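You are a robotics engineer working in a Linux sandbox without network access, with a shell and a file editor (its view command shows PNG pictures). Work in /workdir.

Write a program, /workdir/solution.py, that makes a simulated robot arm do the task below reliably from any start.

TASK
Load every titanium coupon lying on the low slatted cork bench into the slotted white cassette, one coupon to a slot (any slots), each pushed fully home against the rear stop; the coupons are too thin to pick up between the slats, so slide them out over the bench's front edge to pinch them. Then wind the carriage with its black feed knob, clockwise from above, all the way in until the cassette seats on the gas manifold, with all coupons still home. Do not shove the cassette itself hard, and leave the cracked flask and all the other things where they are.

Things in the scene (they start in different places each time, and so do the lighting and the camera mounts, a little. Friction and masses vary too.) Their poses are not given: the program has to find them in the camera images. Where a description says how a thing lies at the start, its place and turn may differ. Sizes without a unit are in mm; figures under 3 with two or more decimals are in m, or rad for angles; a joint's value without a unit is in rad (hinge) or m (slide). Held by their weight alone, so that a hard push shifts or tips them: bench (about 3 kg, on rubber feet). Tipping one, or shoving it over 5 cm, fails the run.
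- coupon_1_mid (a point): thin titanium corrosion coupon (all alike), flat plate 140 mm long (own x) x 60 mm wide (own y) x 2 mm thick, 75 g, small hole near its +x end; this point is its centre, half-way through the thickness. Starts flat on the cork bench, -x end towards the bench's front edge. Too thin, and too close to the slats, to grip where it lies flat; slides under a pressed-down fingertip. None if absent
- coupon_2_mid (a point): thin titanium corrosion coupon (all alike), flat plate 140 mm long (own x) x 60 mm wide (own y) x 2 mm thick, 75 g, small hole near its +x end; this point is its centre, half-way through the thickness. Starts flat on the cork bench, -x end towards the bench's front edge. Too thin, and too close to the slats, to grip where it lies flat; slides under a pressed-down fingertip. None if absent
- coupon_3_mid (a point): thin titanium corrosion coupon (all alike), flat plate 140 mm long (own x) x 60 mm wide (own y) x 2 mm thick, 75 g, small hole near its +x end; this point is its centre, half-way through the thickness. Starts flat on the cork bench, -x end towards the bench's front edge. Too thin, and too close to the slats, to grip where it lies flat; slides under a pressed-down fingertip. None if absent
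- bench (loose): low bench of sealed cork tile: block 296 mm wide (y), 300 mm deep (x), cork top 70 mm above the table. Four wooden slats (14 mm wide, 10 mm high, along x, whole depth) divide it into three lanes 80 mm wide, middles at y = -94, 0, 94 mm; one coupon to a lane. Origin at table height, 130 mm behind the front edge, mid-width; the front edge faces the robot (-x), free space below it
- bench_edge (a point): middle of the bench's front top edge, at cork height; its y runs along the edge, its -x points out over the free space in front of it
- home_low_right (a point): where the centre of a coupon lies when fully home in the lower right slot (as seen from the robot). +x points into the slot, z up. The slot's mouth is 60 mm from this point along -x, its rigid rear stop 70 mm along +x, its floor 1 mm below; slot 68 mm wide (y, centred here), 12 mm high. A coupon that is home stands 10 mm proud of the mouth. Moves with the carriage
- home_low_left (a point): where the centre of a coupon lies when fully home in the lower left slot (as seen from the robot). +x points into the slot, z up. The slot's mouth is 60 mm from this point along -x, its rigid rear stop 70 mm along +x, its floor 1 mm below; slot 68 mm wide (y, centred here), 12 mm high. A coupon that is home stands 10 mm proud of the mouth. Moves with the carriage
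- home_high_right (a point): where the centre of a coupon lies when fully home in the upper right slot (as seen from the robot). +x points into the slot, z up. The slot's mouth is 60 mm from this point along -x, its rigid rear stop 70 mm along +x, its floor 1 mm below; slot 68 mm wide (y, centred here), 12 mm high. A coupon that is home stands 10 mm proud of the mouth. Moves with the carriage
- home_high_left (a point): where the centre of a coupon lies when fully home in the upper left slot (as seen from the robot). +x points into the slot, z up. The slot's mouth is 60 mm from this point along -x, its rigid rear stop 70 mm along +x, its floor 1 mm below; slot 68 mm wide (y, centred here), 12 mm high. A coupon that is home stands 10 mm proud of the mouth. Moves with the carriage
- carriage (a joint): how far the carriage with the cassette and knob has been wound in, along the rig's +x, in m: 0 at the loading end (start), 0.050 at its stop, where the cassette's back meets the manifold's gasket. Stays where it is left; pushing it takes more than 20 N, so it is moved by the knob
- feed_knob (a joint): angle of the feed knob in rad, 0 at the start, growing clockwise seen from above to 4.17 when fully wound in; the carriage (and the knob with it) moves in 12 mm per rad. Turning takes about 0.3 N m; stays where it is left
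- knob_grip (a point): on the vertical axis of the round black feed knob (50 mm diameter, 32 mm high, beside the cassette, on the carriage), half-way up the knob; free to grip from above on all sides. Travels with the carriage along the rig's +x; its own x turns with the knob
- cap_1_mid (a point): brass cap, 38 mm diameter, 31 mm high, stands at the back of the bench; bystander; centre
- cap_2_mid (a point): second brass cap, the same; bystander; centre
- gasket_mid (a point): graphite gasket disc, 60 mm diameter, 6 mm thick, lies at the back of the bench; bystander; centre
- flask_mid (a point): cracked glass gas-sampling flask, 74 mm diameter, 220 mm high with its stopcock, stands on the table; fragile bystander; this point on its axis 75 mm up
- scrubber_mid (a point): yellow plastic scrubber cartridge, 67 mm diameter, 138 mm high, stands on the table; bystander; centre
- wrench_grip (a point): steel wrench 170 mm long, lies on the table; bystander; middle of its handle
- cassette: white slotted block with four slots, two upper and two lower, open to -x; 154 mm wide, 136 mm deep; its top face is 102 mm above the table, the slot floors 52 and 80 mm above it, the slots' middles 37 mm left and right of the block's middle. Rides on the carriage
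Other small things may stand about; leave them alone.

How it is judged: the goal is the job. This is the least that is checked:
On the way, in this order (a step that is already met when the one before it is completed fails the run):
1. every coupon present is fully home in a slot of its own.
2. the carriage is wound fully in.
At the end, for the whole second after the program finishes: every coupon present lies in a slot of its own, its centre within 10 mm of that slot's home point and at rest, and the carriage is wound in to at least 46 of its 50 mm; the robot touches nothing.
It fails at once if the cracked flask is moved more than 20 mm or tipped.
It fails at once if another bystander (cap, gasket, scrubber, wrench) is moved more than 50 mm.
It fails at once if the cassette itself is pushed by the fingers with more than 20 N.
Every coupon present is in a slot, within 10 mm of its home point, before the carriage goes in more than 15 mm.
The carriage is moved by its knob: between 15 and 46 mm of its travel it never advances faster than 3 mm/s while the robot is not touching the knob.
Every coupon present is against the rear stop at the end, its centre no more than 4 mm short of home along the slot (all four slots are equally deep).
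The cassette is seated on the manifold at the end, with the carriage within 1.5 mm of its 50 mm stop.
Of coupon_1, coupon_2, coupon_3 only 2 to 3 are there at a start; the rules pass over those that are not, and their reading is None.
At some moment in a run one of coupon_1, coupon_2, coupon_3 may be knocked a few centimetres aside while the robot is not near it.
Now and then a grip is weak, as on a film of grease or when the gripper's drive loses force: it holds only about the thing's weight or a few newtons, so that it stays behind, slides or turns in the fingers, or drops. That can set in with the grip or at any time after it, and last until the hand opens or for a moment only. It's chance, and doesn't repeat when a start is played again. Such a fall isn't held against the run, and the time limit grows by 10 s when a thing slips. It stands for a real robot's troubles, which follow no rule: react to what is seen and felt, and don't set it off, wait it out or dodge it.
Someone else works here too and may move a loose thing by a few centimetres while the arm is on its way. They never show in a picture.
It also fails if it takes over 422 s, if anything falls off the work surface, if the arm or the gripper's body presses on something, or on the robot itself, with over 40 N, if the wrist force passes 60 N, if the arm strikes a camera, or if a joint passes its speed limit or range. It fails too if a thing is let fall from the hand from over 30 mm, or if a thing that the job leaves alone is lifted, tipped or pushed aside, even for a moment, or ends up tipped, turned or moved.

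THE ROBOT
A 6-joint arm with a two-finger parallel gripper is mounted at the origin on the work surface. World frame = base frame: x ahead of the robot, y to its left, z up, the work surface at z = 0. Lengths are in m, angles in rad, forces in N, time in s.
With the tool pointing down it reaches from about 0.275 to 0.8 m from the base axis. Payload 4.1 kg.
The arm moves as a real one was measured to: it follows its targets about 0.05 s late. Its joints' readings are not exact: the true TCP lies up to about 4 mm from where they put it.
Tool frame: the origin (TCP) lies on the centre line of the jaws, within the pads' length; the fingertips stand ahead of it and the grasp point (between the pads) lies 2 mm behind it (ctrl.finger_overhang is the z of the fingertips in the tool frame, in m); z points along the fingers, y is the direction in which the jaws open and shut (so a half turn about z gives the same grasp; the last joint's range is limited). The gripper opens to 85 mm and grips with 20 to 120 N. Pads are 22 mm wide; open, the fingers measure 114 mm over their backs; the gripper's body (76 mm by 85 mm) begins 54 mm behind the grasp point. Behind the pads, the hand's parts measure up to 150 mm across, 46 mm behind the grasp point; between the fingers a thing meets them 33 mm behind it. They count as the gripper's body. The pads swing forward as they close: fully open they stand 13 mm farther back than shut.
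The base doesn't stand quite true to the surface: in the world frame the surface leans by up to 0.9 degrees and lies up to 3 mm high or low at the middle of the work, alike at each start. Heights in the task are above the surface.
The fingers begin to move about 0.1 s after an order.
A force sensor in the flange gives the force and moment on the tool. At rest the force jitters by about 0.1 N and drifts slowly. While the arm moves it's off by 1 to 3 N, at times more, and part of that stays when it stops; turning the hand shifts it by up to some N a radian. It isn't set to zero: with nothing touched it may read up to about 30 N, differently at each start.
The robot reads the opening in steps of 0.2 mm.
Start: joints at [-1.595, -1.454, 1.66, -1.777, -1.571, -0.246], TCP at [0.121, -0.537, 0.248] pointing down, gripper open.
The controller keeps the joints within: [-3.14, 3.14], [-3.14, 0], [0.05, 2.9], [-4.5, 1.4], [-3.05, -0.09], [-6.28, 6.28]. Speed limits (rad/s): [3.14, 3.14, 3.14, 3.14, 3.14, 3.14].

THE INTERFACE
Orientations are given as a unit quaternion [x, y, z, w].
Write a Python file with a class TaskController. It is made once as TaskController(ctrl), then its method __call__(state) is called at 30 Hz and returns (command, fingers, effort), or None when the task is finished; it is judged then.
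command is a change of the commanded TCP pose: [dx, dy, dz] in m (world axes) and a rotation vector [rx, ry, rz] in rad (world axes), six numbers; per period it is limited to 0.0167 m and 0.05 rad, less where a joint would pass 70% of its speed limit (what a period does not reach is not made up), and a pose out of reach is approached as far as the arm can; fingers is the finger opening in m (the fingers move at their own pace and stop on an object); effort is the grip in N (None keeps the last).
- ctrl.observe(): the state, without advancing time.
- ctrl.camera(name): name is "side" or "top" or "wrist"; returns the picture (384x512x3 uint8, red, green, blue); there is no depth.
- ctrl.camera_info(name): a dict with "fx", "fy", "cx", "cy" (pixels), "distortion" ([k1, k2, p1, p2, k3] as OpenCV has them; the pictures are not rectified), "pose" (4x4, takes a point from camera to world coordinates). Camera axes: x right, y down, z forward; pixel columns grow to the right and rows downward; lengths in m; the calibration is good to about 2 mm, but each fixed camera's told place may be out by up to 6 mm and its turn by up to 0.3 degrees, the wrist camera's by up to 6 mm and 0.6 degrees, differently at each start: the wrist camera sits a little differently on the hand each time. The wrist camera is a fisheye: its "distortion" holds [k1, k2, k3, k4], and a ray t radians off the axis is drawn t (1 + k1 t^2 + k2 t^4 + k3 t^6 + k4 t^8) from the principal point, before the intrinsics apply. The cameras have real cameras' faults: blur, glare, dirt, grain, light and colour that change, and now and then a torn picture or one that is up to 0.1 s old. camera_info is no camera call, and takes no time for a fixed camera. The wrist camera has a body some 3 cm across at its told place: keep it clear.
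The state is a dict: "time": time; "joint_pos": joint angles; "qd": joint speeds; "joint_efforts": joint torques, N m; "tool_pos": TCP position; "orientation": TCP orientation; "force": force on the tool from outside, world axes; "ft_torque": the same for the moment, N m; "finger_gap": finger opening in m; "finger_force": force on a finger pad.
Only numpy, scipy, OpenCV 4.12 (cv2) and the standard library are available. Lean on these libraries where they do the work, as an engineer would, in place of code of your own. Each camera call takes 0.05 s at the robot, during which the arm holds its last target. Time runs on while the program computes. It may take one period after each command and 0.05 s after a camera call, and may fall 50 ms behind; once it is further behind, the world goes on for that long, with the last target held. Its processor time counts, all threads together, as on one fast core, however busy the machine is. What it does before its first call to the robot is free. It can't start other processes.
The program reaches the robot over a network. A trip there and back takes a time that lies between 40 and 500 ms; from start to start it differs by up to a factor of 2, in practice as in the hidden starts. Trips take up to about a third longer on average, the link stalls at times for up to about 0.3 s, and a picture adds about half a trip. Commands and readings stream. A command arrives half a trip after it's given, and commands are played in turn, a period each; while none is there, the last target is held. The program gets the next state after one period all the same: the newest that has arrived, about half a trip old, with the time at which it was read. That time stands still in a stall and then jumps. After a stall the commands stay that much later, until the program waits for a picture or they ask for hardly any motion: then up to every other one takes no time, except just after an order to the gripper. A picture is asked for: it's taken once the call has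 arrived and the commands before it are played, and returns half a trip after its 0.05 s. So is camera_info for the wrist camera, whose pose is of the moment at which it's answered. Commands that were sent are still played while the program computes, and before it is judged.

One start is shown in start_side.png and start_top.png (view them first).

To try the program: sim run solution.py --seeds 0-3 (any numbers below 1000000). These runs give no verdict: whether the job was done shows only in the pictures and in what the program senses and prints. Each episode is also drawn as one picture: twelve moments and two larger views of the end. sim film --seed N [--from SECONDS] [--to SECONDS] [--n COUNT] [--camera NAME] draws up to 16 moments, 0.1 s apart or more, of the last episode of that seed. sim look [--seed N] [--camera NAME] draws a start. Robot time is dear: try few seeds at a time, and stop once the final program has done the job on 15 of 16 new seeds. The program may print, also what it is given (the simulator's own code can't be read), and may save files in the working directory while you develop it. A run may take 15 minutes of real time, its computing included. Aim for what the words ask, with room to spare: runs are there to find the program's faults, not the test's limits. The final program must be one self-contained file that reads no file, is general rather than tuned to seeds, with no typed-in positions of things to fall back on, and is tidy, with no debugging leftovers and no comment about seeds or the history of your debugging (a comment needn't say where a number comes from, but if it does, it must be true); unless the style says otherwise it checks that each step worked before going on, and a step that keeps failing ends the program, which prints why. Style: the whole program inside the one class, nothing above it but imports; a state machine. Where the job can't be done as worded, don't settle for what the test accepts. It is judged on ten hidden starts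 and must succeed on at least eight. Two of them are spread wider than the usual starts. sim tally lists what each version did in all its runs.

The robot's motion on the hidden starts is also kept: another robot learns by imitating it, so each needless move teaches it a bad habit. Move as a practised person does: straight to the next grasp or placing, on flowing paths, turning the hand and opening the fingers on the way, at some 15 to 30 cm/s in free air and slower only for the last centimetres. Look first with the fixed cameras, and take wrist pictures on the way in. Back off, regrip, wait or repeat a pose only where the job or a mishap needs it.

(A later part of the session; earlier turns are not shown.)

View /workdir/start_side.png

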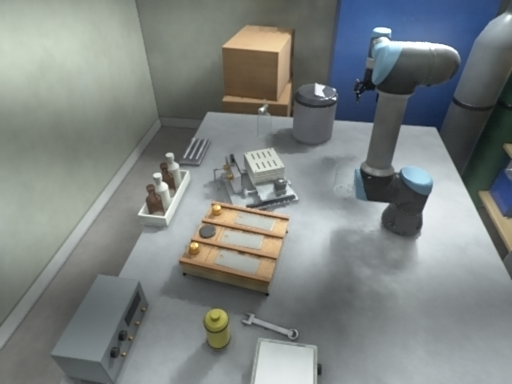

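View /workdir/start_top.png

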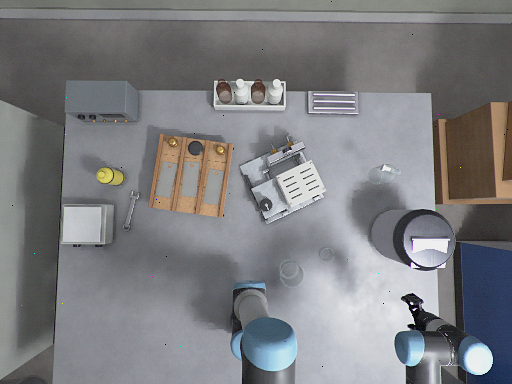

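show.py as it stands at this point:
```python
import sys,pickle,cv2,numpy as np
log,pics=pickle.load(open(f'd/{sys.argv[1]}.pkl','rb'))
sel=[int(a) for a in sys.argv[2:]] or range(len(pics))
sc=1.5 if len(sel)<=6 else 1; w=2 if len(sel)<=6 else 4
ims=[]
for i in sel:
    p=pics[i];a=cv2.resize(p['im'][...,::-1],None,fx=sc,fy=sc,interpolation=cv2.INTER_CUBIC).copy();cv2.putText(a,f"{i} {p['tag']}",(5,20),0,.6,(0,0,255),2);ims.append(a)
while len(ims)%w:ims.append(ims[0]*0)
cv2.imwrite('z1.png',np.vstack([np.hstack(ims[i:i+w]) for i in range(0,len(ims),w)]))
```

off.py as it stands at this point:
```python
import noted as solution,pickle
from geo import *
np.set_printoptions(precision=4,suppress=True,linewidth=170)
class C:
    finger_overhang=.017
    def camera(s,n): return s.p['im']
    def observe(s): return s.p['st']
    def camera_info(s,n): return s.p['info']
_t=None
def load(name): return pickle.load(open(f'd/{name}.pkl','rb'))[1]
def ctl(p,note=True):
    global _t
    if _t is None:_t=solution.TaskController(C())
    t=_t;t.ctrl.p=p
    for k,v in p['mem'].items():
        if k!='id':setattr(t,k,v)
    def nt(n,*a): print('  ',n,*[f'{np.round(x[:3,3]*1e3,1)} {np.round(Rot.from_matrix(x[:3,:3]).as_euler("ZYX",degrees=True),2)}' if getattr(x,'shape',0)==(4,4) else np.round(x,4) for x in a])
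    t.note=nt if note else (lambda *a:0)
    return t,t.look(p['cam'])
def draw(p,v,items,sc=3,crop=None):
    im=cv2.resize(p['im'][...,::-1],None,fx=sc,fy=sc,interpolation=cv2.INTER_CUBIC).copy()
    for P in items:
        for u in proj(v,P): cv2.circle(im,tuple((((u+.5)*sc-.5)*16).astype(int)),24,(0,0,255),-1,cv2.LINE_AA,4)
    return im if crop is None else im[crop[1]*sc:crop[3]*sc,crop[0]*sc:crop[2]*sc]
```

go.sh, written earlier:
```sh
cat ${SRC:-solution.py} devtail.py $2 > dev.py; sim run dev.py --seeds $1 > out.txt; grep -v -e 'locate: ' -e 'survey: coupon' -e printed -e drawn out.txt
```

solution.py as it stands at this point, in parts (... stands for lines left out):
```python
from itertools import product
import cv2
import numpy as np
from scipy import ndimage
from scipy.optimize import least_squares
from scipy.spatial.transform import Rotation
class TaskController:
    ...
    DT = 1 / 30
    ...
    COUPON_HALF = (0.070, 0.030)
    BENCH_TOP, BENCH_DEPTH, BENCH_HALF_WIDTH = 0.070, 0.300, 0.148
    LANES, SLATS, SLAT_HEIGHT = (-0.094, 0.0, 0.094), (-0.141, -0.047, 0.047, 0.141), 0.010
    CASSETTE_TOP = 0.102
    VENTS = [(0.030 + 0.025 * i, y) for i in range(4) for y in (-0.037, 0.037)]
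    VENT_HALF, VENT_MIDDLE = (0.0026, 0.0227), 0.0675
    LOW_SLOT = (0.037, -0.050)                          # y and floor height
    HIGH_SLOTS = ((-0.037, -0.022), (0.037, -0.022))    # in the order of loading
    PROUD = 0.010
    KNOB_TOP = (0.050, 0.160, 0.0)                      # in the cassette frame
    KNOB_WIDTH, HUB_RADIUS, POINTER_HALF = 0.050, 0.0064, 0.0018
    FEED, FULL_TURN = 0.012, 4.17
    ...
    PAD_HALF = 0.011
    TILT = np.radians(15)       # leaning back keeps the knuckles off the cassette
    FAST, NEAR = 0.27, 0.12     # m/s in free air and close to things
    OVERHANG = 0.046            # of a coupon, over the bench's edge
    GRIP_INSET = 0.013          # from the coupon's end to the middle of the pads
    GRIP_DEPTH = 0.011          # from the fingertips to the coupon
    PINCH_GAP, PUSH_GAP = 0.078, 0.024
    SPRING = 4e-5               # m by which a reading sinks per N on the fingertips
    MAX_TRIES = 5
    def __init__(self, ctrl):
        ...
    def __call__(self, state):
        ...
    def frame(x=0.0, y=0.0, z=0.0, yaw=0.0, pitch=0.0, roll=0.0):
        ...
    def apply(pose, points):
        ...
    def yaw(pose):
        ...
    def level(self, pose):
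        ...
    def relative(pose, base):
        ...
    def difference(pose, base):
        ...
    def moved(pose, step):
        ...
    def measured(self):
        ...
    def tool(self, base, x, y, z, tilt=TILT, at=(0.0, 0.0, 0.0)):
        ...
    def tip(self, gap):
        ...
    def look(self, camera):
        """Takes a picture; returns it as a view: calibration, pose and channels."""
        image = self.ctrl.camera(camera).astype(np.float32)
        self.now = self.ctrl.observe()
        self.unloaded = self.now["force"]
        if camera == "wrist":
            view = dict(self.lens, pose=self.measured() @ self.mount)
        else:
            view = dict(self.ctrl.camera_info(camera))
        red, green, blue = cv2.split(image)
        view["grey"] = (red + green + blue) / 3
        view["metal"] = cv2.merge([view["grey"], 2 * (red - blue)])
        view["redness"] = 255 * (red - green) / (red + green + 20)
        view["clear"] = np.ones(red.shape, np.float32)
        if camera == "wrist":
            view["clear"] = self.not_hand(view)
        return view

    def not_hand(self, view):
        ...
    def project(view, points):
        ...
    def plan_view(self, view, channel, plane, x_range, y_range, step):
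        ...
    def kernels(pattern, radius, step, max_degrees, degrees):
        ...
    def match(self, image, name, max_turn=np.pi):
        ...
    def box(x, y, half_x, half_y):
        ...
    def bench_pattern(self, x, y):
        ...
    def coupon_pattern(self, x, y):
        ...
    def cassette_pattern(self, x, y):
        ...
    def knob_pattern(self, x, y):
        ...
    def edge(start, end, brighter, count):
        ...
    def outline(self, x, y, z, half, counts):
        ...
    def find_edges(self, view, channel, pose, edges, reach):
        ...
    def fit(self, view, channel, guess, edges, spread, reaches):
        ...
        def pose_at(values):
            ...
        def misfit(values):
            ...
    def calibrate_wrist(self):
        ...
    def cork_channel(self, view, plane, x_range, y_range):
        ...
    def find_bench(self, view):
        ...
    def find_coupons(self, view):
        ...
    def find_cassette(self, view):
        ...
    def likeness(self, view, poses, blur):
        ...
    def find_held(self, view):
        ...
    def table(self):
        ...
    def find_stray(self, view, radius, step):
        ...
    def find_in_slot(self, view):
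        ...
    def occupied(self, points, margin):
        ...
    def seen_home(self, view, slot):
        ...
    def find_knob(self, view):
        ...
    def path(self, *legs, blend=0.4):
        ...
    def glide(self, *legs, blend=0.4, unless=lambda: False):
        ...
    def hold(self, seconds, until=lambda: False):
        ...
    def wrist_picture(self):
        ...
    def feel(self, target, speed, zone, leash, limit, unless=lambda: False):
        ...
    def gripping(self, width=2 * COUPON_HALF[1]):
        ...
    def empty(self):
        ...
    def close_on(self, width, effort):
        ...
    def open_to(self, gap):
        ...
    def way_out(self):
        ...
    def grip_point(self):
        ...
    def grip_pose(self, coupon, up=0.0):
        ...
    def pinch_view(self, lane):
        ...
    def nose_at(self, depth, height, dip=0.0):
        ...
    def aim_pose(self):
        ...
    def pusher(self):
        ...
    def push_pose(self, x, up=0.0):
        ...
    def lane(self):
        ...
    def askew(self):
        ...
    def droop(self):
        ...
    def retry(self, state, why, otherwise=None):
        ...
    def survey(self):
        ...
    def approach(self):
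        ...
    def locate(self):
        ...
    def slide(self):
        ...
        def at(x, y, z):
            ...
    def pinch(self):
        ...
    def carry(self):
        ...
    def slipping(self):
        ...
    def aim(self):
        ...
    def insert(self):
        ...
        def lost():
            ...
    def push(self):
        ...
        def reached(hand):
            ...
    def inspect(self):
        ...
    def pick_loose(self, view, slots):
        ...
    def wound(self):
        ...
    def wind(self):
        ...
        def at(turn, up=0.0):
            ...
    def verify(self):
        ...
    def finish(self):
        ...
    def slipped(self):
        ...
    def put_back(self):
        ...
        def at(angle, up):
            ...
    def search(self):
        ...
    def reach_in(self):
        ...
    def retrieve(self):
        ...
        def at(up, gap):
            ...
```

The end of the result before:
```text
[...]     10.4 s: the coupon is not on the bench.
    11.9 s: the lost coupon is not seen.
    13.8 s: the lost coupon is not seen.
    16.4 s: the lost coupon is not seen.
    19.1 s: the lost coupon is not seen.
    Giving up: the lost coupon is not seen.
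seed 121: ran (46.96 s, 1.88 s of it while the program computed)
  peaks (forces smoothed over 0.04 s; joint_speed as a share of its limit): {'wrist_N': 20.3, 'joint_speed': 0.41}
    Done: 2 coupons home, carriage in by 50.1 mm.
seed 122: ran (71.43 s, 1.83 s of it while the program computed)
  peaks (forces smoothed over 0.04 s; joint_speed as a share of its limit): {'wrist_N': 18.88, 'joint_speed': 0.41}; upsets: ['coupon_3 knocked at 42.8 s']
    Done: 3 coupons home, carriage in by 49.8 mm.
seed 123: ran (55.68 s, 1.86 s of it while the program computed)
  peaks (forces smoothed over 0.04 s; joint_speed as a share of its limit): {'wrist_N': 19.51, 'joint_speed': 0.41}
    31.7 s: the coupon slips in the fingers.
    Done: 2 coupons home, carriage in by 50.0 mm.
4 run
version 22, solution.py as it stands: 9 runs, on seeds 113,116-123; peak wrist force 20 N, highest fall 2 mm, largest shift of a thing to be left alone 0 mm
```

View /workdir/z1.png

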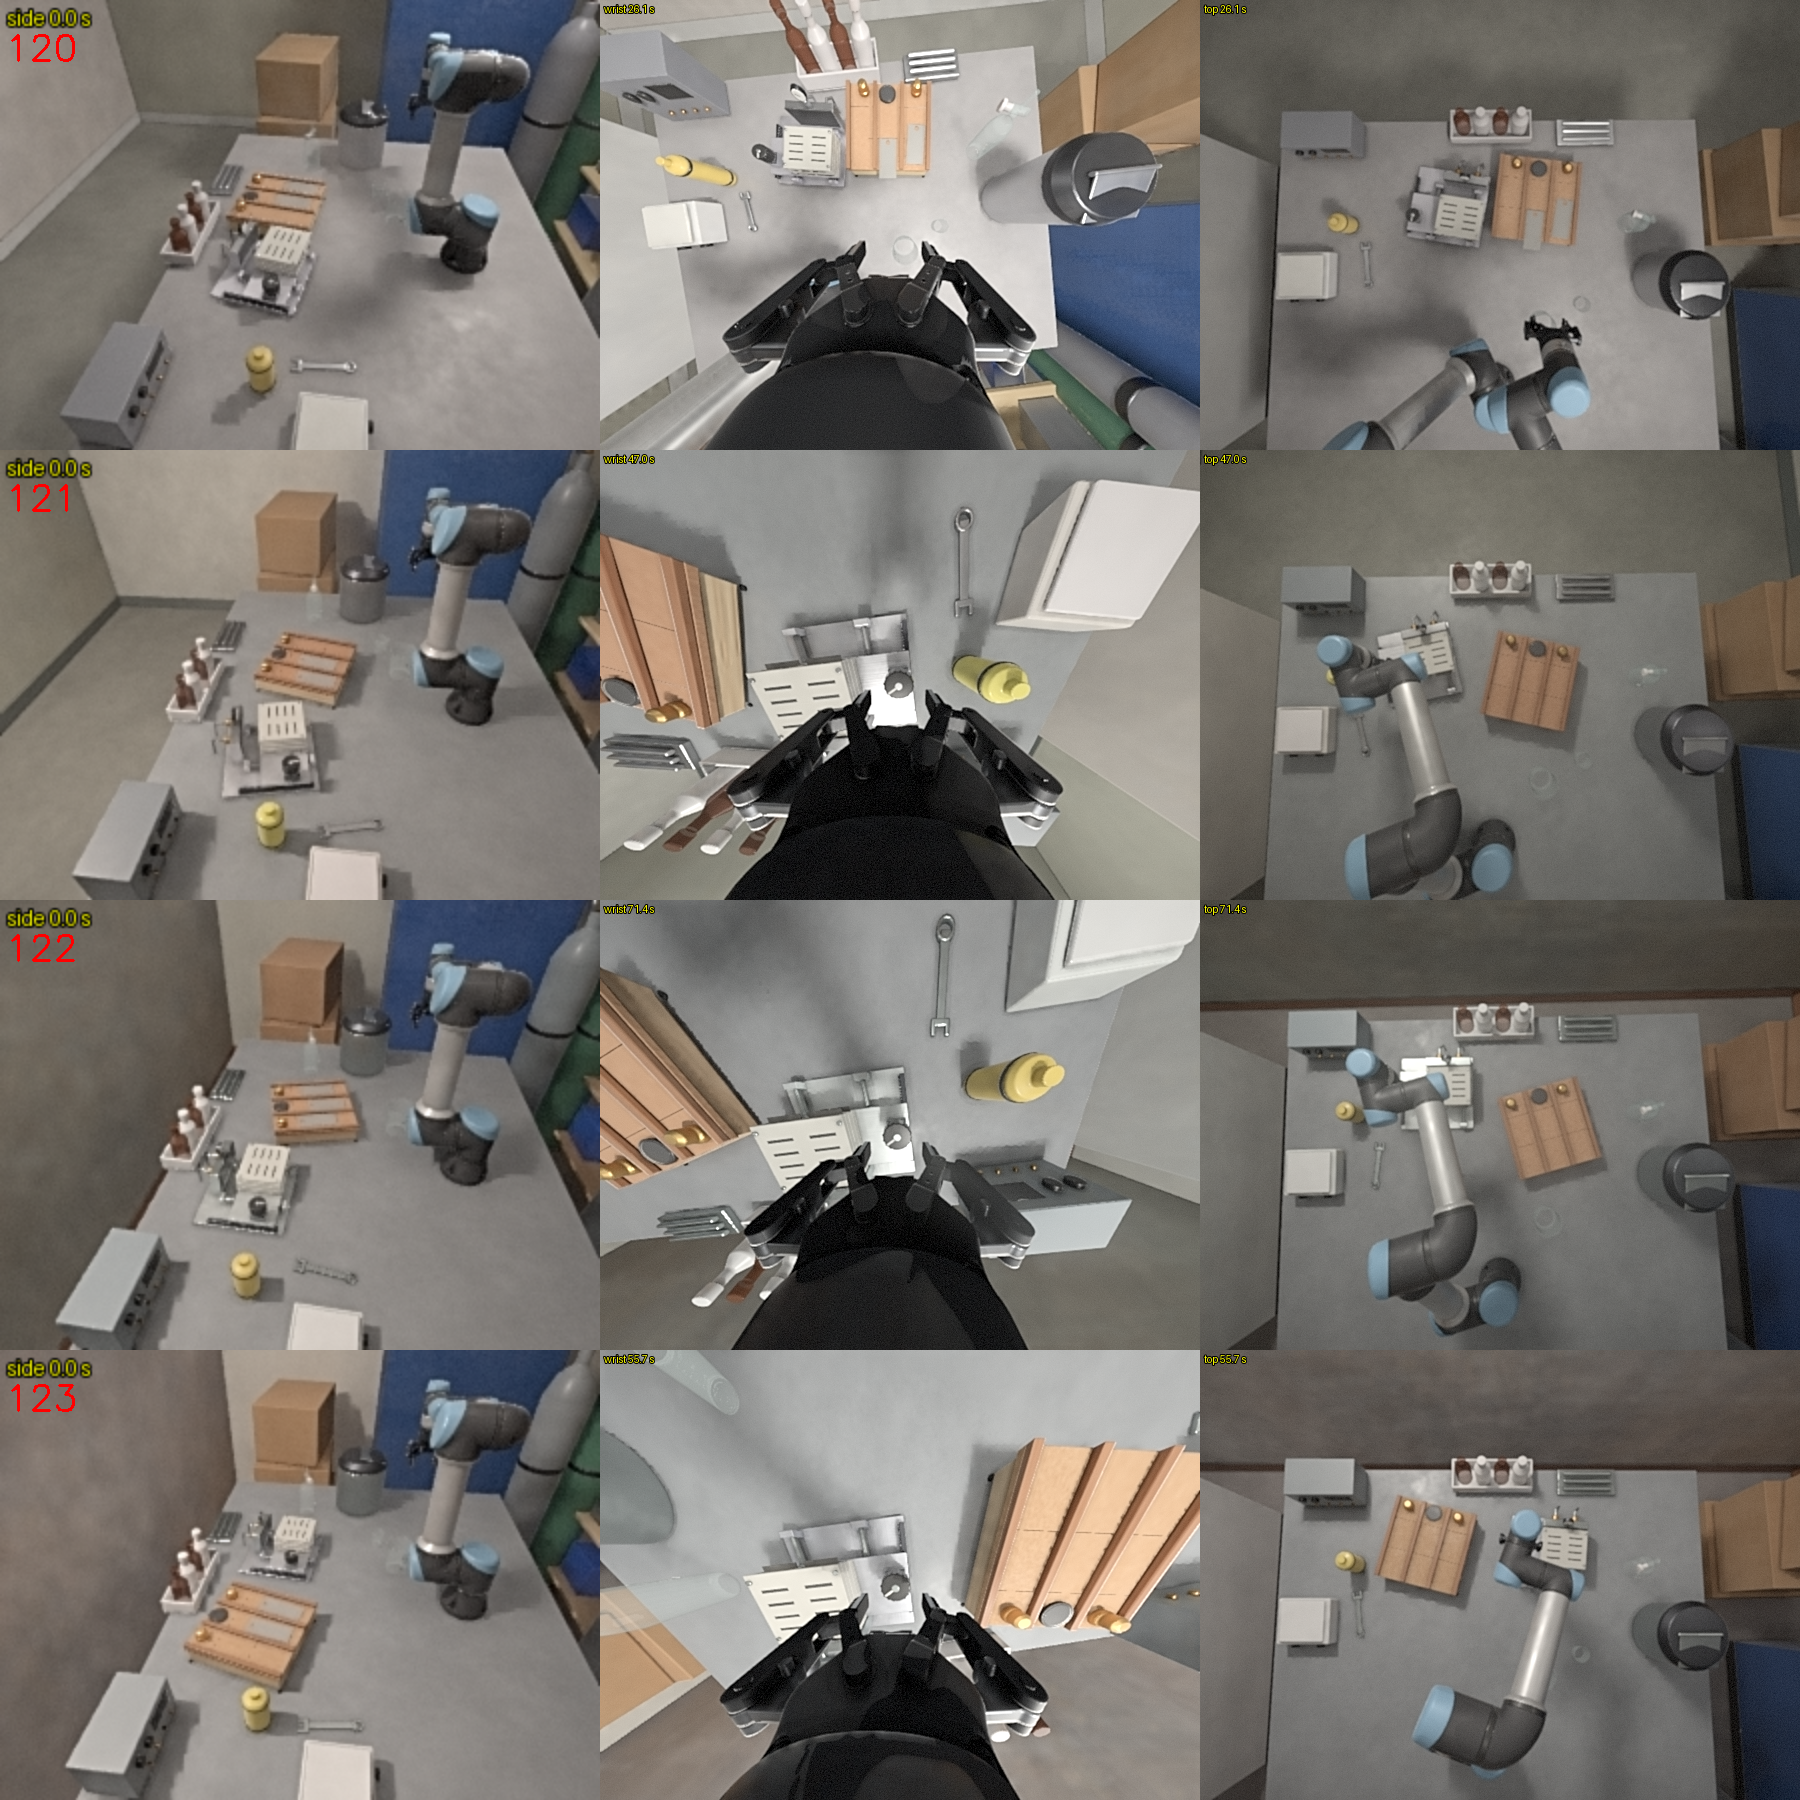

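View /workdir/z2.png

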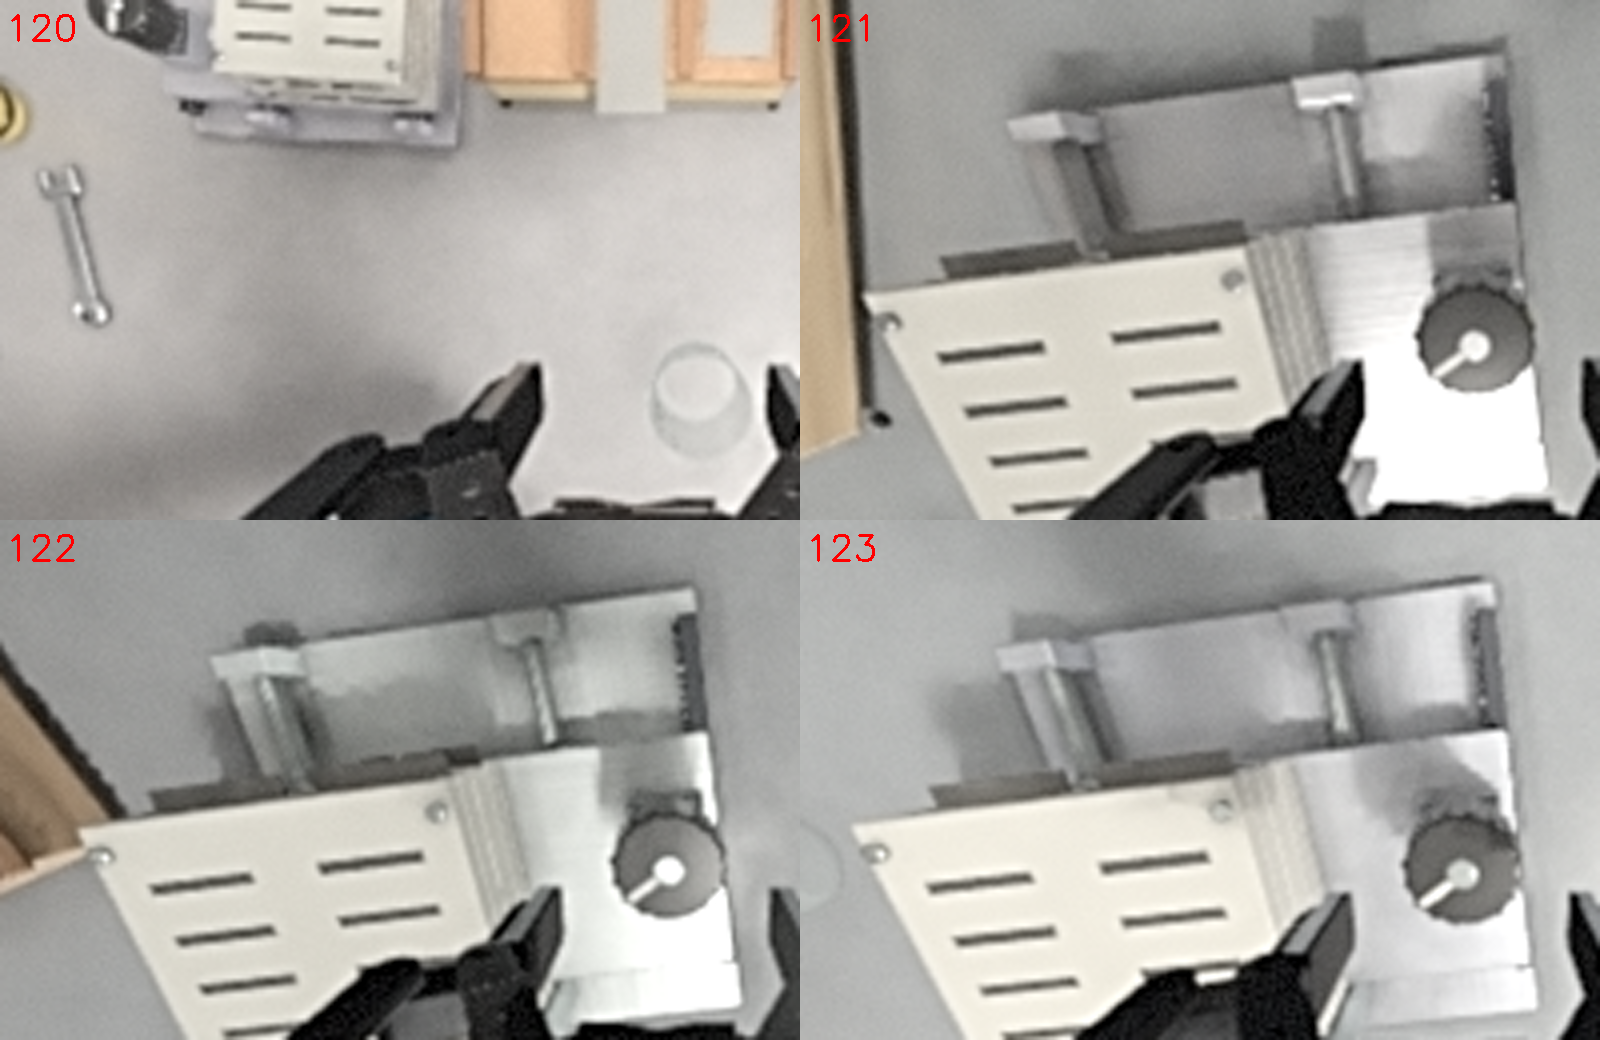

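```bash
cd /workdir && cat > x4.py <<'E'

_B2=TaskController
class TaskController(_B2):
    def search(s):
        yield s.hand
        return 'done'
    def carry(s):
        yield s.hand
        return 'done'
E
SRC=noted.py sh go.sh 120 x4.py >/dev/null; cat out.txt; python3 show.py $(awk '/ id /{print $2}' out.txt)
```

View /workdir/z1.png

```text
seed 120: ran (14.54 s, 1.01 s of it while the program computed)
  peaks (forces smoothed over 0.04 s; joint_speed as a share of its limit): {'wrist_N': 12.33, 'joint_speed': 0.22}
  printed:
    id 093351_11044
      0.2 survey: bench [ 508.3 -149.2   70. ] [-7.15  0.    0.  ] 0.6034 0.9881
      0.2 survey: cassette [526.1 117.8 102. ] [-9.81  0.    0.  ] 0.2382 1.0000
      0.2 survey: coupon [ 90.1 -96.9   1. ] [-3.76  0.    0.  ] 0.6755 1.0000
      0.2 survey: coupon [97.4  0.4  1. ] [0.92 0.   0.  ] 0.6703 1.0000
      4.3 locate: bench [ 508.  -145.1   69.3] [-6.68 -0.23 -0.44] 0.5867 0.9211
      4.3 locate: coupon [97.9 -0.7  1. ] [0.4 0.  0. ] 0.6897 1.0000
      4.3 locate: coupon [ 79.7 -97.4   1. ] [-2.66  0.    0.  ] 0.5912 0.6923
      4.3 locate: coupon [203.4  99.4   1. ] [1.33 0.   0.  ] 0.3292 0.4688
      6.7 slide: touch -0.0030 4.5092
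      9.0 locate: bench [ 507.8 -144.5   66.3] [-6.62 -0.22 -0.43] 0.5428 0.8462
      9.0 locate: coupon [97.5 -0.4  1. ] [ 0.36  0.   -0.  ] 0.7160 0.9062
      9.0 locate: coupon [ 69.2 -97.2   1. ] [-3.5  0.   0. ] 0.5946 0.5962
      9.0 locate: coupon [181.6  91.1   1. ] [-0.5  0.   0. ] 0.5183 0.5781
    9.0 s: the coupon did not slide far enough.
      10.7 slide: touch 0.0000 5.9802
      12.9 locate: bench [ 507.8 -144.7   66.3] [-6.52 -0.21 -0.43] 0.5622 0.9615
      12.9 locate: coupon [97.4 -0.4  1. ] [0.15 0.   0.  ] 0.7349 0.9062
      12.9 locate: coupon [  82.3 -100.5    1. ] [0.01 0.   0.  ] 0.5692 0.5312
      12.9 locate: coupon [181.8  91.3   1. ] [-0.96  0.    0.  ] 0.5083 0.5938
    12.9 s: the coupon is not on the bench.
seed 120 drawn, picture: /workdir/pics/film_57_120.png
1 run
```

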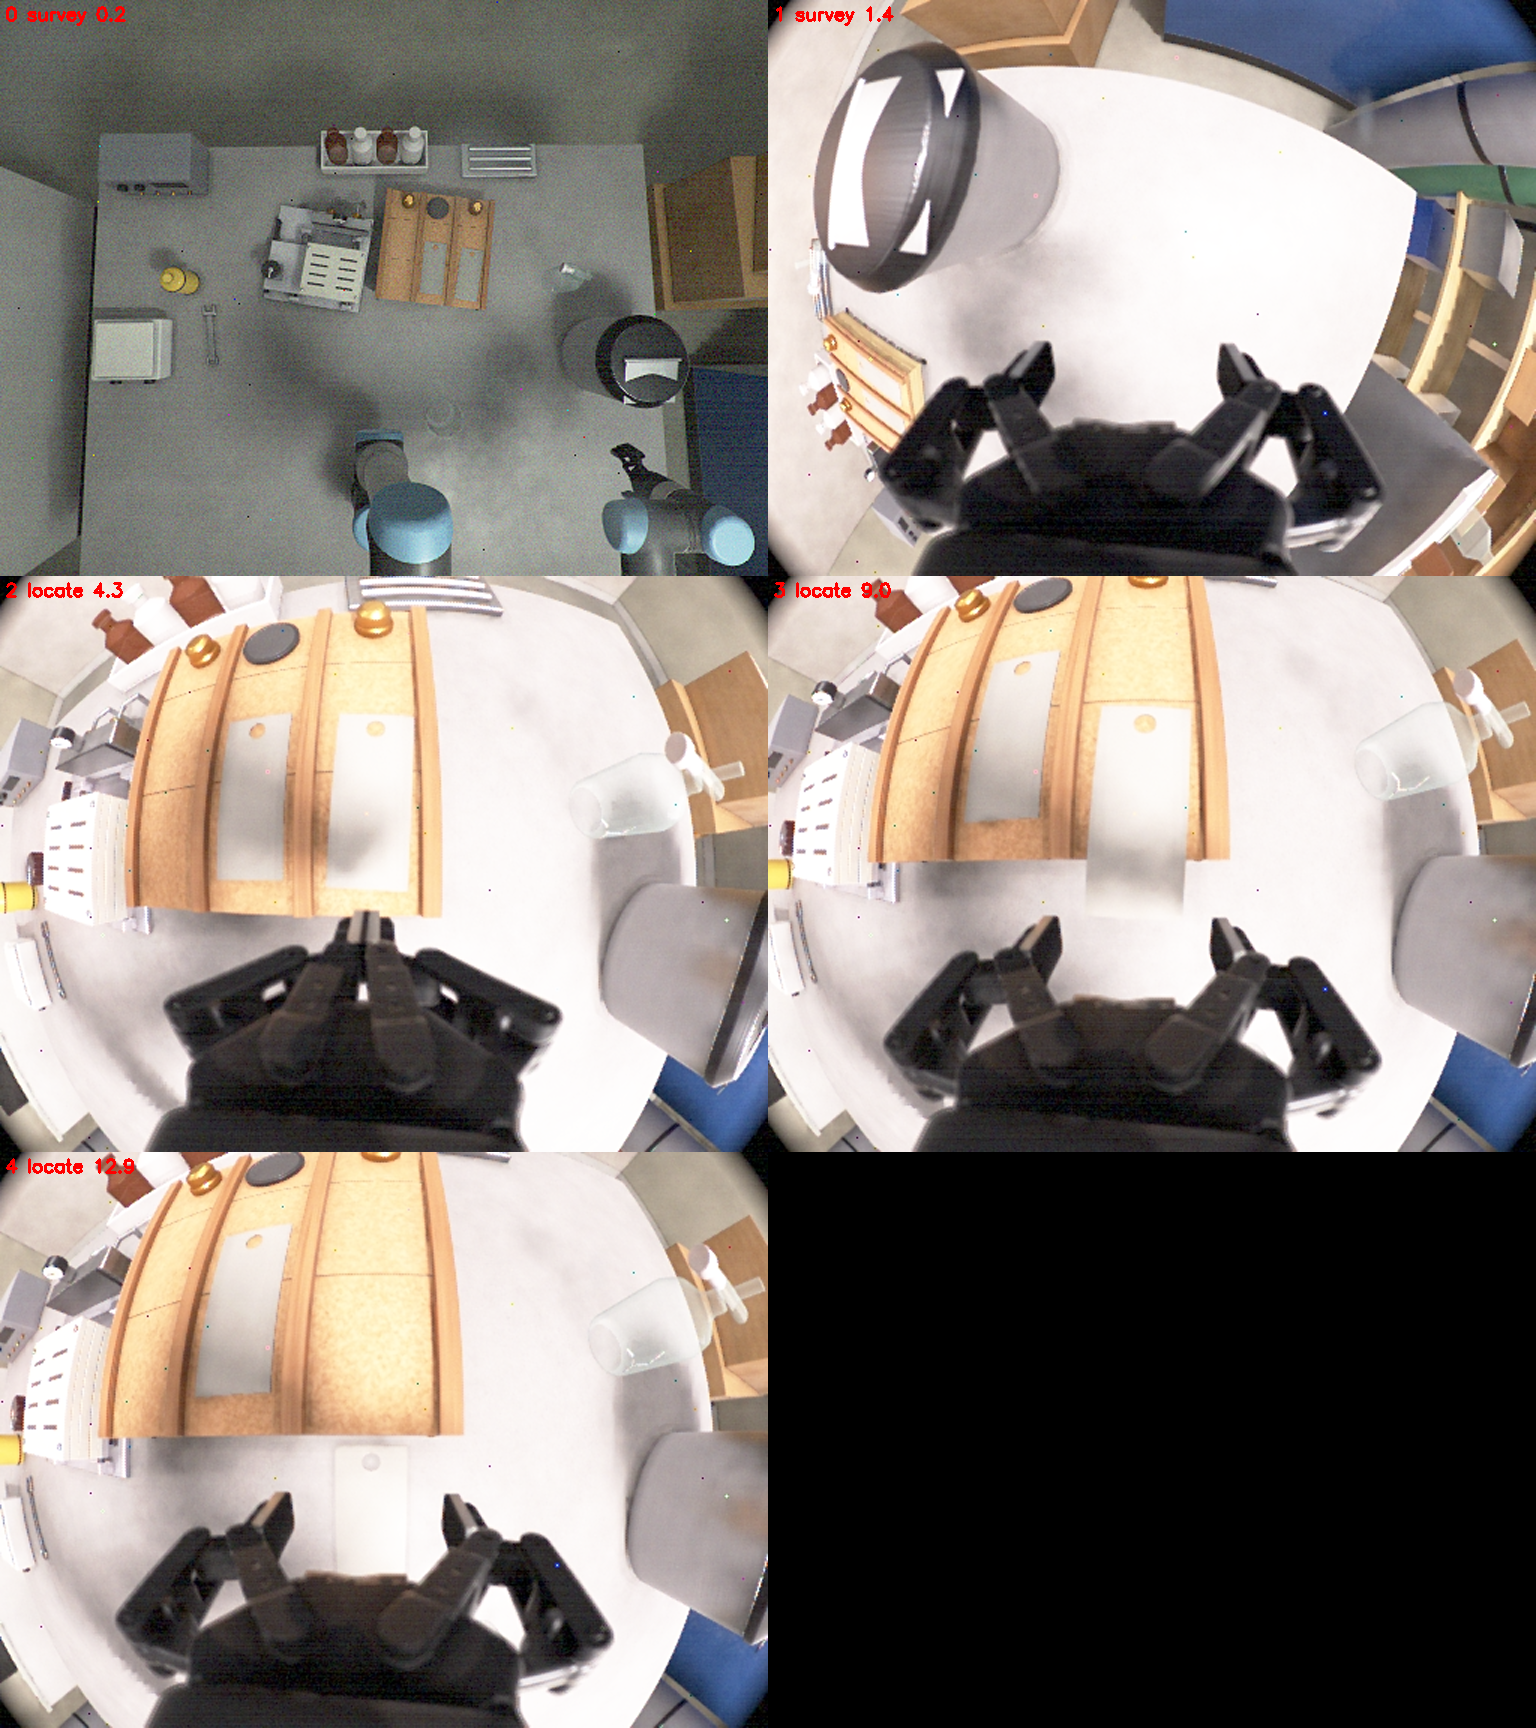

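```bash
cd /workdir && ls looks | sed 's/_.*//' | uniq -c; python3 - <<'E'
from off import *
import glob,os
for c in('top','wrist'):
    print(c,sorted(int(np.median(cv2.imread(f)[100:250,150:400])) for f in glob.glob(f'looks/{c}_*.png')))
for f in sorted(glob.glob('d/0*.pkl'),key=os.path.getmtime)[5:]:
    p=[p for p in load(f[2:-4]) if p['tag'].startswith('locate')][0]
    t,v=ctl(p,False);t.find_bench(v);v['c']=p['im'].astype('f4')
    g=lambda T,x,y:np.median(t.plan_view(v,'c',T,x,y,.004)[0].reshape(-1,3),axis=0).astype(int)
    ln=t.lane()
    print(f[2:-4],'cork',g(t.bench,(.205,.225),(ln-.03,ln+.03)),'slat',g(t.bench@t.frame(z=.01),(.02,.2),(.045,.05)),'coupon',g(t.bench@t.coupon,(-.05,.05),(-.02,.02)),'table',g(t.bench@t.frame(z=-.07),(-.06,-.03),(-.2,.2)))
E
```

```text
     24 side
     64 top
     12 wrist
top [104, 105, 105, 108, 109, 109, 109, 110, 110, 110, 111, 112, 112, 112, 112, 113, 113, 115, 115, 115, 115, 115, 116, 117, 117, 117, 117, 118, 118, 120, 120, 121, 121, 121, 121, 122, 123, 123, 124, 124, 125, 125, 125, 125, 126, 126, 126, 127, 129, 130, 131, 133, 134, 137, 139, 142, 151, 151, 161, 165, 177, 179, 189, 190]
wrist [99, 99, 119, 123, 134, 135, 161, 161, 174, 178, 189, 209]
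083356_773 cork [128  98  80] slat [134 109  97] coupon [123 119 122] table [65 64 70]
083356_705 cork [125  94  74] slat [85 60 45] coupon [88 88 89] table [84 89 92]
083658_34168 cork [156 133 112] slat [176 138 112] coupon [141 143 144] table [147 151 155]
083658_21956 cork [134 106  87] slat [162 116  91] coupon [169 167 172] table [103 107 111]
083658_8235 cork [171 136 113] slat [156 110  89] coupon [195 193 202] table [76 78 83]
083658_8984 cork [134 102  83] slat [141 115 102] coupon [129 125 128] table [68 68 73]
083947_14803 cork [182 142 110] slat [122  88  69] coupon [168 161 163] table [121 121 129]
084113_50312 cork [209 167 125] slat [202 149 120] coupon [181 177 176] table [149 149 155]
084614_32368 cork [140 123 104] slat [152 120  96] coupon [148 150 153] table [118 123 129]
084614_21424 cork [135 125 113] slat [124 111 101] coupon [132 147 158] table [70 79 89]
084614_26326 cork [132  97  72] slat [116  81  64] coupon [118 109 108] table [100  94  99]
084614_8235 cork [175 141 116] slat [156 110  88] coupon [196 194 201] table [78 81 85]
084928_25262 cork [101  80  62] slat [102  80  64] coupon [79 79 76] table [71 73 71]
084928_22798 cork [162 121  94] slat [135  97  80] coupon [145 135 139] table [108 101 106]
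085316_15450 cork [142 103  77] slat [128  89  63] coupon [132 121 112] table [53 50 47]
085542_12914 cork [222 172 140] slat [190 137 114] coupon [198 186 191] table [104  97 106]
090538_15450 cork [148 108  81] slat [129  90  64] coupon [141 130 121] table [67 63 60]
091742_11237 cork [93 82 68] slat [101  77  62] coupon [ 89  98 106] table [102 113 131]
092514_20353 cork [113  86  65] slat [104  78  63] coupon [104  99  95] table [103  99  95]
093351_11044 cork [254 242 196] slat [200 144 108] coupon [249 244 240] table [178 166 164]
```

```bash
cd /workdir && cp noted.py noted_old.py && python3 - <<'E'
s=open('noted.py').read()
def r(a,b):
    global s
    assert s.count(a)==1,(s.count(a),a)
    s=s.replace(a,b)
r('''        view["redness"] = 255 * (red - green) / (red + green + 20)
''','''        # Overexposure clips the red first. On cork, as on grey things, red is to green as green is to blue.
        implied = (green + 1) ** 2 / (blue + 1)
        implied *= np.median((red / implied)[(red > 40) & (red < 230)][::7])
        red = red + np.clip((red - 235) / 12, 0, 1) * np.maximum(implied - red, 0)
        view["redness"] = 255 * (red - green) / (red + green + 20)
''')
open('noted.py','w').write(s)
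E
cat > t15.py <<'E'
from off import *
import glob,os,sys,collections
rng=np.random.default_rng(0)
def run(p):
    t,v=ctl(p,False);k=p['tag'].split()[0]
    if k=='survey' and p['cam']=='top':
        t.bench=t.cassette=None
        if not(t.find_bench(v) and t.find_cassette(v)):return None
        return np.array([t.bench[:3,3],t.cassette[:3,3]]+[c[:3,3] for c in sorted(t.find_coupons(v),key=lambda c:c[1,3])])
    if k=='survey':
        t.ctrl.p=dict(p,info=dict(p['info']));return t.mount[None,:3,3] if t.calibrate_wrist() else None
    if k=='locate':
        if not t.find_bench(v):return None
        return np.array([t.bench[:3,3]]+[(t.bench@c)[:3,3] for c in sorted(t.find_coupons(v),key=lambda c:c[1,3])])
    if k=='aim':
        if not t.find_cassette(v):return None
        h,c=t.find_held(v)
        return np.array([t.cassette[:3,3],t.apply(h,(.07,0,0))]) if c else None
    if k=='verify':
        return np.array([[t.turned*.012,0,0]]) if t.find_knob(v) else None
    if k=='inspect':
        if not t.find_cassette(v):return None
        return np.array([t.cassette[:3,3]]+[[t.seen_home(v,s),0,0] for s in t.loaded[:-1]])
S=collections.defaultdict(list)
fs=sorted(glob.glob('d/0*.pkl'),key=os.path.getmtime)[9:-1]
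for f in fs:
    P=load(f[2:-4])
    lev={'top':np.median(P[0]['im'][100:250,150:400]),'wrist':np.median(P[1]['im'][100:250,150:400])}
    for p in P:
        k=p['tag'].split()[0]
        if k not in('survey','locate','aim','verify','inspect'):continue
        a=run(p)
        if a is None: continue
        for L in map(float,sys.argv[1:]):
            g=L/lev[p['cam']]
            b=run(dict(p,im=np.clip(p['im']*g,0,255).astype('u1')))
            e=np.inf if b is None or b.shape!=a.shape else np.abs(a-b).max()*1e3
            S[k+p['cam'][0],L].append(e)
            if e>2.5: print(f[2:-4],p['tag'],L,'g%.1f'%g,round(e,1),None if b is None else (len(a),len(b)))
for k,e in sorted(S.items()): e=np.array(e);print(k,len(e),'bad',(e>2.5).sum(),'90%%: %.1f'%np.percentile(np.minimum(e,99),90))
E
python3 - <<'E'
from off import *
P=load('093351_11044');print(np.median(P[1]['im'][100:250,150:400]))
for p in P[2:]:
    t,v=ctl(p);t.find_bench(v);t.find_coupons(v)
E
python3 t15.py 255 310
```

```text
250.0
   bench [ 509.3 -145.4   68.3] [-6.63 -0.04 -0.03] 0.7119 0.9211
   coupon [96.5  0.1  1. ] [0.36 0.   0.  ] 0.8345 0.9219
   coupon [ 90.  -97.5   1. ] [-2.72  0.    0.  ] 0.7832 0.9531
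   bench [ 508.  -144.2   66.1] [-6.62 -0.15 -0.42] 0.645 0.8718
   coupon [97.4 -1.1  1. ] [-0.46  0.    0.  ] 0.8376 0.8906
   coupon [ 34.4 -95.3   1. ] [-2.78  0.    0.  ] 0.5905 1.0
   bench [ 508.1 -144.3   66.6] [-6.6  -0.   -0.43] 0.6524 0.9744
   coupon [97.1 -1.   1. ] [-0.38  0.    0.  ] 0.8423 0.9219
083658_8235 survey 0.3 310.0 g2.8 48.2 (5, 5)
083658_8235 locate 5.3 310.0 g2.1 inf (4, 1)
083658_8235 locate 10.7 310.0 g2.1 inf (4, 3)
083658_8235 aim 13.8 310.0 g2.1 inf None
083658_8235 locate 22.5 310.0 g2.1 inf (3, 2)
083658_8235 locate 27.3 310.0 g2.1 inf (3, 1)
083658_8235 aim 30.6 310.0 g2.1 inf None
083658_8235 locate 39.4 310.0 g2.1 inf (2, 1)
083658_8235 aim 48.0 310.0 g2.1 15.0 (2, 2)
083658_8235 inspect 55.5 310.0 g2.1 1000.0 (3, 3)
083658_8984 survey 0.3 310.0 g2.6 3.5 (5, 5)
083658_8984 locate 6.0 255.0 g2.2 inf (4, 3)
083658_8984 locate 6.0 310.0 g2.6 inf (4, 1)
083658_8984 locate 11.6 255.0 g2.2 inf (4, 2)
083658_8984 locate 11.6 310.0 g2.6 inf (4, 2)
083658_8984 aim 15.8 310.0 g2.6 inf None
083658_8984 locate 25.9 310.0 g2.6 inf (3, 1)
083658_8984 locate 30.7 255.0 g2.2 inf (3, 2)
083658_8984 locate 30.7 310.0 g2.6 inf (3, 2)
083658_8984 aim 35.2 255.0 g2.2 2.5 (2, 2)
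083658_8984 aim 35.2 310.0 g2.6 inf None
083658_8984 locate 50.2 310.0 g2.6 11.6 (2, 2)
083658_8984 aim 55.2 310.0 g2.6 3.7 (2, 2)
083947_14803 survey 0.3 310.0 g2.9 3.8 (5, 5)
083947_14803 locate 4.4 310.0 g2.1 3.3 (4, 4)
083947_14803 locate 9.5 310.0 g2.1 43.6 (4, 4)
083947_14803 aim 13.9 310.0 g2.1 inf None
083947_14803 locate 21.8 310.0 g2.1 inf (3, 2)
083947_14803 aim 29.6 255.0 g1.7 8.0 (2, 2)
083947_14803 aim 29.6 310.0 g2.1 inf None
083947_14803 locate 41.4 310.0 g2.1 35.9 (2, 2)
083947_14803 aim 45.4 310.0 g2.1 inf None
084113_50312 survey 0.4 310.0 g2.5 3.0 (5, 5)
084113_50312 locate 5.4 310.0 g1.8 2.7 (4, 4)
084113_50312 locate 11.5 310.0 g1.8 33.3 (4, 4)
084113_50312 aim 15.5 310.0 g1.8 inf None
084113_50312 locate 29.5 310.0 g1.8 14.3 (3, 3)
084113_50312 aim 32.7 310.0 g1.8 inf None
084113_50312 aim 50.8 310.0 g1.8 inf None
084113_50312 inspect 59.7 310.0 g1.8 1000.0 (3, 3)
084614_32368 locate 5.5 310.0 g1.9 inf (3, 2)
084614_32368 locate 11.3 310.0 g1.9 inf (3, 2)
084614_32368 aim 15.2 310.0 g1.9 13.6 (2, 2)
084614_32368 aim 32.8 310.0 g1.9 14.4 (2, 2)
084614_21424 survey 0.2 310.0 g2.5 inf (4, 5)
084614_21424 locate 5.4 255.0 g2.1 inf (3, 2)
084614_21424 locate 5.4 310.0 g2.5 inf (3, 1)
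084614_21424 locate 10.6 310.0 g2.5 inf (3, 1)
084614_21424 locate 14.5 255.0 g2.1 inf (3, 1)
084614_21424 locate 14.5 310.0 g2.5 inf (3, 1)
084614_21424 aim 18.1 310.0 g2.5 inf None
084614_21424 locate 27.5 310.0 g2.5 inf (2, 1)
084614_21424 locate 31.8 255.0 g2.1 inf (2, 1)
084614_21424 locate 31.8 310.0 g2.5 inf (2, 1)
084614_21424 aim 35.7 310.0 g2.5 inf None
084614_26326 survey 0.4 310.0 g2.1 inf None
084614_26326 locate 10.4 310.0 g3.1 inf (3, 2)
084614_26326 locate 14.2 310.0 g3.1 inf (3, 2)
084614_26326 aim 18.0 255.0 g2.5 14.6 (2, 2)
084614_26326 aim 18.0 310.0 g3.1 inf None
084614_26326 locate 32.1 255.0 g2.5 2.8 (2, 2)
084614_26326 locate 32.1 310.0 g3.1 40.9 (2, 2)
084614_26326 aim 36.1 255.0 g2.5 2.5 (2, 2)
084614_26326 aim 36.1 310.0 g3.1 inf None
084614_26326 locate 40.8 310.0 g3.1 inf (2, 1)
084614_26326 aim 44.9 310.0 g3.1 inf None
084614_26326 inspect 51.9 310.0 g3.1 1000.0 (2, 2)
084614_8235 survey 0.3 310.0 g2.8 48.2 (5, 5)
084614_8235 locate 5.5 310.0 g2.0 inf (4, 1)
084614_8235 locate 10.8 310.0 g2.0 inf (4, 3)
084614_8235 locate 14.7 310.0 g2.0 2.5 (4, 4)
084614_8235 aim 17.8 310.0 g2.0 4.3 (2, 2)
084614_8235 locate 26.4 310.0 g2.0 inf (3, 2)
084614_8235 aim 34.7 310.0 g2.0 11.4 (2, 2)
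084614_8235 locate 43.7 310.0 g2.0 inf (2, 1)
084614_8235 aim 52.3 310.0 g2.0 3.1 (2, 2)
084928_25262 locate 6.1 310.0 g3.6 inf (4, 1)
084928_25262 locate 12.4 255.0 g3.0 inf (4, 3)
084928_25262 locate 12.4 310.0 g3.6 inf (4, 2)
084928_25262 locate 32.2 255.0 g3.0 2.9 (4, 4)
084928_25262 locate 32.2 310.0 g3.6 inf (4, 3)
084928_25262 aim 35.8 310.0 g3.6 inf None
084928_25262 locate 51.1 310.0 g3.6 inf (3, 2)
084928_25262 aim 55.3 310.0 g3.6 14.3 (2, 2)
084928_25262 locate 72.2 310.0 g3.6 inf (3, 2)
084928_25262 aim 76.4 310.0 g3.6 13.0 (2, 2)
084928_25262 locate 86.8 310.0 g3.6 3.1 (2, 2)
084928_25262 locate 91.6 310.0 g3.6 8.0 (2, 2)
084928_25262 locate 98.2 310.0 g3.6 10.9 (2, 2)
084928_25262 aim 103.1 310.0 g3.6 inf None
084928_22798 locate 6.3 310.0 g2.3 inf (4, 3)
084928_22798 locate 12.4 310.0 g2.3 inf (4, 3)
084928_22798 locate 31.9 310.0 g2.3 inf (4, 3)
084928_22798 aim 35.5 255.0 g1.9 inf None
084928_22798 aim 35.5 310.0 g2.3 inf None
084928_22798 locate 45.2 310.0 g2.3 inf (3, 2)
084928_22798 locate 50.4 310.0 g2.3 inf (3, 2)
084928_22798 aim 54.4 255.0 g1.9 2.7 (2, 2)
084928_22798 aim 54.4 310.0 g2.3 inf None
084928_22798 locate 72.4 310.0 g2.3 inf (3, 2)
084928_22798 aim 76.3 255.0 g1.9 11.8 (2, 2)
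084928_22798 aim 76.3 310.0 g2.3 inf None
084928_22798 locate 86.5 255.0 g1.9 inf (2, 1)
084928_22798 locate 86.5 310.0 g2.3 159.0 (2, 2)
084928_22798 locate 91.7 255.0 g1.9 7.5 (2, 2)
084928_22798 locate 91.7 310.0 g2.3 inf (2, 4)
084928_22798 locate 95.7 255.0 g1.9 9.4 (2, 2)
084928_22798 locate 95.7 310.0 g2.3 239.7 (2, 2)
084928_22798 locate 112.5 255.0 g1.9 7.7 (2, 2)
084928_22798 locate 112.5 310.0 g2.3 114.9 (2, 2)
084928_22798 aim 116.4 255.0 g1.9 inf None
084928_22798 aim 116.4 310.0 g2.3 inf None
084928_22798 inspect 125.1 310.0 g2.3 inf None
084928_22798 inspect 129.8 310.0 g2.3 inf None
084928_22798 verify 138.1 310.0 g2.3 inf None
085316_15450 locate 10.8 310.0 g2.8 inf (4, 2)
085316_15450 locate 28.2 310.0 g2.8 13.3 (4, 4)
085316_15450 aim 31.8 310.0 g2.8 inf None
085316_15450 locate 40.9 310.0 g2.8 4.1 (3, 3)
085316_15450 locate 45.1 255.0 g2.3 inf (3, 2)
085316_15450 locate 45.1 310.0 g2.8 inf (3, 2)
085316_15450 aim 47.9 255.0 g2.3 12.5 (2, 2)
085316_15450 aim 47.9 310.0 g2.8 inf None
085316_15450 locate 75.3 310.0 g2.8 88.1 (3, 3)
085316_15450 locate 81.1 310.0 g2.8 88.2 (3, 3)
085316_15450 locate 87.3 310.0 g2.8 88.1 (3, 3)
085316_15450 locate 93.4 310.0 g2.8 88.1 (3, 3)
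085316_15450 locate 99.5 310.0 g2.8 88.0 (3, 3)
085542_12914 survey 0.2 310.0 g2.5 3.4 (5, 5)
085542_12914 locate 5.9 310.0 g2.0 inf (4, 1)
085542_12914 locate 11.2 310.0 g2.0 inf (4, 1)
085542_12914 locate 15.8 310.0 g2.0 inf (3, 2)
085542_12914 locate 37.3 310.0 g2.0 inf (4, 1)
085542_12914 locate 56.1 310.0 g2.0 inf (4, 1)
085542_12914 locate 59.8 310.0 g2.0 inf (4, 2)
085542_12914 aim 64.5 255.0 g1.6 inf None
085542_12914 aim 64.5 310.0 g2.0 inf None
085542_12914 locate 74.0 310.0 g2.0 inf (3, 1)
085542_12914 locate 79.3 310.0 g2.0 inf (3, 2)
085542_12914 locate 93.8 310.0 g2.0 inf (3, 1)
085542_12914 aim 98.4 255.0 g1.6 inf None
085542_12914 aim 98.4 310.0 g2.0 inf None
085542_12914 locate 108.7 310.0 g2.0 86.3 (2, 2)
085542_12914 locate 114.2 255.0 g1.6 inf (2, 3)
085542_12914 locate 114.2 310.0 g2.0 inf (2, 1)
085542_12914 aim 118.8 255.0 g1.6 inf None
085542_12914 aim 118.8 310.0 g2.0 inf None
085542_12914 inspect 126.6 310.0 g2.0 inf None
085542_12914 verify 137.9 310.0 g2.0 inf None
085542_12914 inspect 142.9 310.0 g2.0 inf None
090538_15450 locate 10.6 310.0 g2.8 14.7 (4, 4)
090538_15450 aim 14.2 310.0 g2.8 inf None
090538_15450 aim 35.0 255.0 g2.3 14.5 (2, 2)
090538_15450 aim 35.0 310.0 g2.8 inf None
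090538_15450 locate 44.0 310.0 g2.8 4.3 (3, 3)
090538_15450 locate 48.1 310.0 g2.8 88.1 (3, 3)
090538_15450 aim 50.9 255.0 g2.3 12.8 (2, 2)
090538_15450 aim 50.9 310.0 g2.8 inf None
090538_15450 locate 67.5 310.0 g2.8 88.0 (3, 3)
090538_15450 aim 70.3 310.0 g2.8 inf None
090538_15450 locate 84.0 255.0 g2.3 3.5 (2, 2)
090538_15450 locate 84.0 310.0 g2.8 7.8 (2, 2)
090538_15450 aim 87.3 255.0 g2.3 13.9 (2, 2)
090538_15450 aim 87.3 310.0 g2.8 inf None
090538_15450 inspect 96.9 310.0 g2.8 inf None
091742_11237 locate 4.5 310.0 g2.4 inf (4, 2)
091742_11237 locate 10.1 310.0 g2.4 inf (4, 2)
091742_11237 aim 14.2 310.0 g2.4 14.8 (2, 2)
091742_11237 locate 23.2 310.0 g2.4 inf (3, 1)
091742_11237 locate 28.3 310.0 g2.4 inf (3, 2)
091742_11237 locate 40.6 310.0 g2.4 106.7 (2, 2)
091742_11237 locate 49.3 310.0 g2.4 inf (2, 3)
091742_11237 locate 52.9 310.0 g2.4 inf (2, 3)
091742_11237 aim 57.4 310.0 g2.4 11.7 (2, 2)
091742_11237 inspect 65.6 310.0 g2.4 1000.0 (3, 3)
091742_11237 inspect 69.8 310.0 g2.4 1000.0 (3, 3)
091742_11237 inspect 73.9 310.0 g2.4 1000.0 (3, 3)
092514_20353 aim 14.4 255.0 g2.1 10.5 (2, 2)
092514_20353 aim 14.4 310.0 g2.5 inf None
092514_20353 aim 21.6 310.0 g2.5 inf None
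092514_20353 aim 39.8 310.0 g2.5 12.0 (2, 2)
('aimw', 255.0) 48 bad 16 90%: 39.9
('aimw', 310.0) 48 bad 45 90%: 99.0
('inspectw', 255.0) 18 bad 0 90%: 1.4
('inspectw', 310.0) 18 bad 11 90%: 99.0
('locatew', 255.0) 111 bad 16 90%: 7.7
('locatew', 310.0) 111 bad 83 90%: 99.0
('surveyt', 255.0) 15 bad 0 90%: 1.1
('surveyt', 310.0) 15 bad 8 90%: 78.7
('surveyw', 255.0) 15 bad 0 90%: 0.6
('surveyw', 310.0) 15 bad 0 90%: 1.4
('verifyw', 255.0) 14 bad 0 90%: 0.3
('verifyw', 310.0) 14 bad 2 90%: 69.5
```

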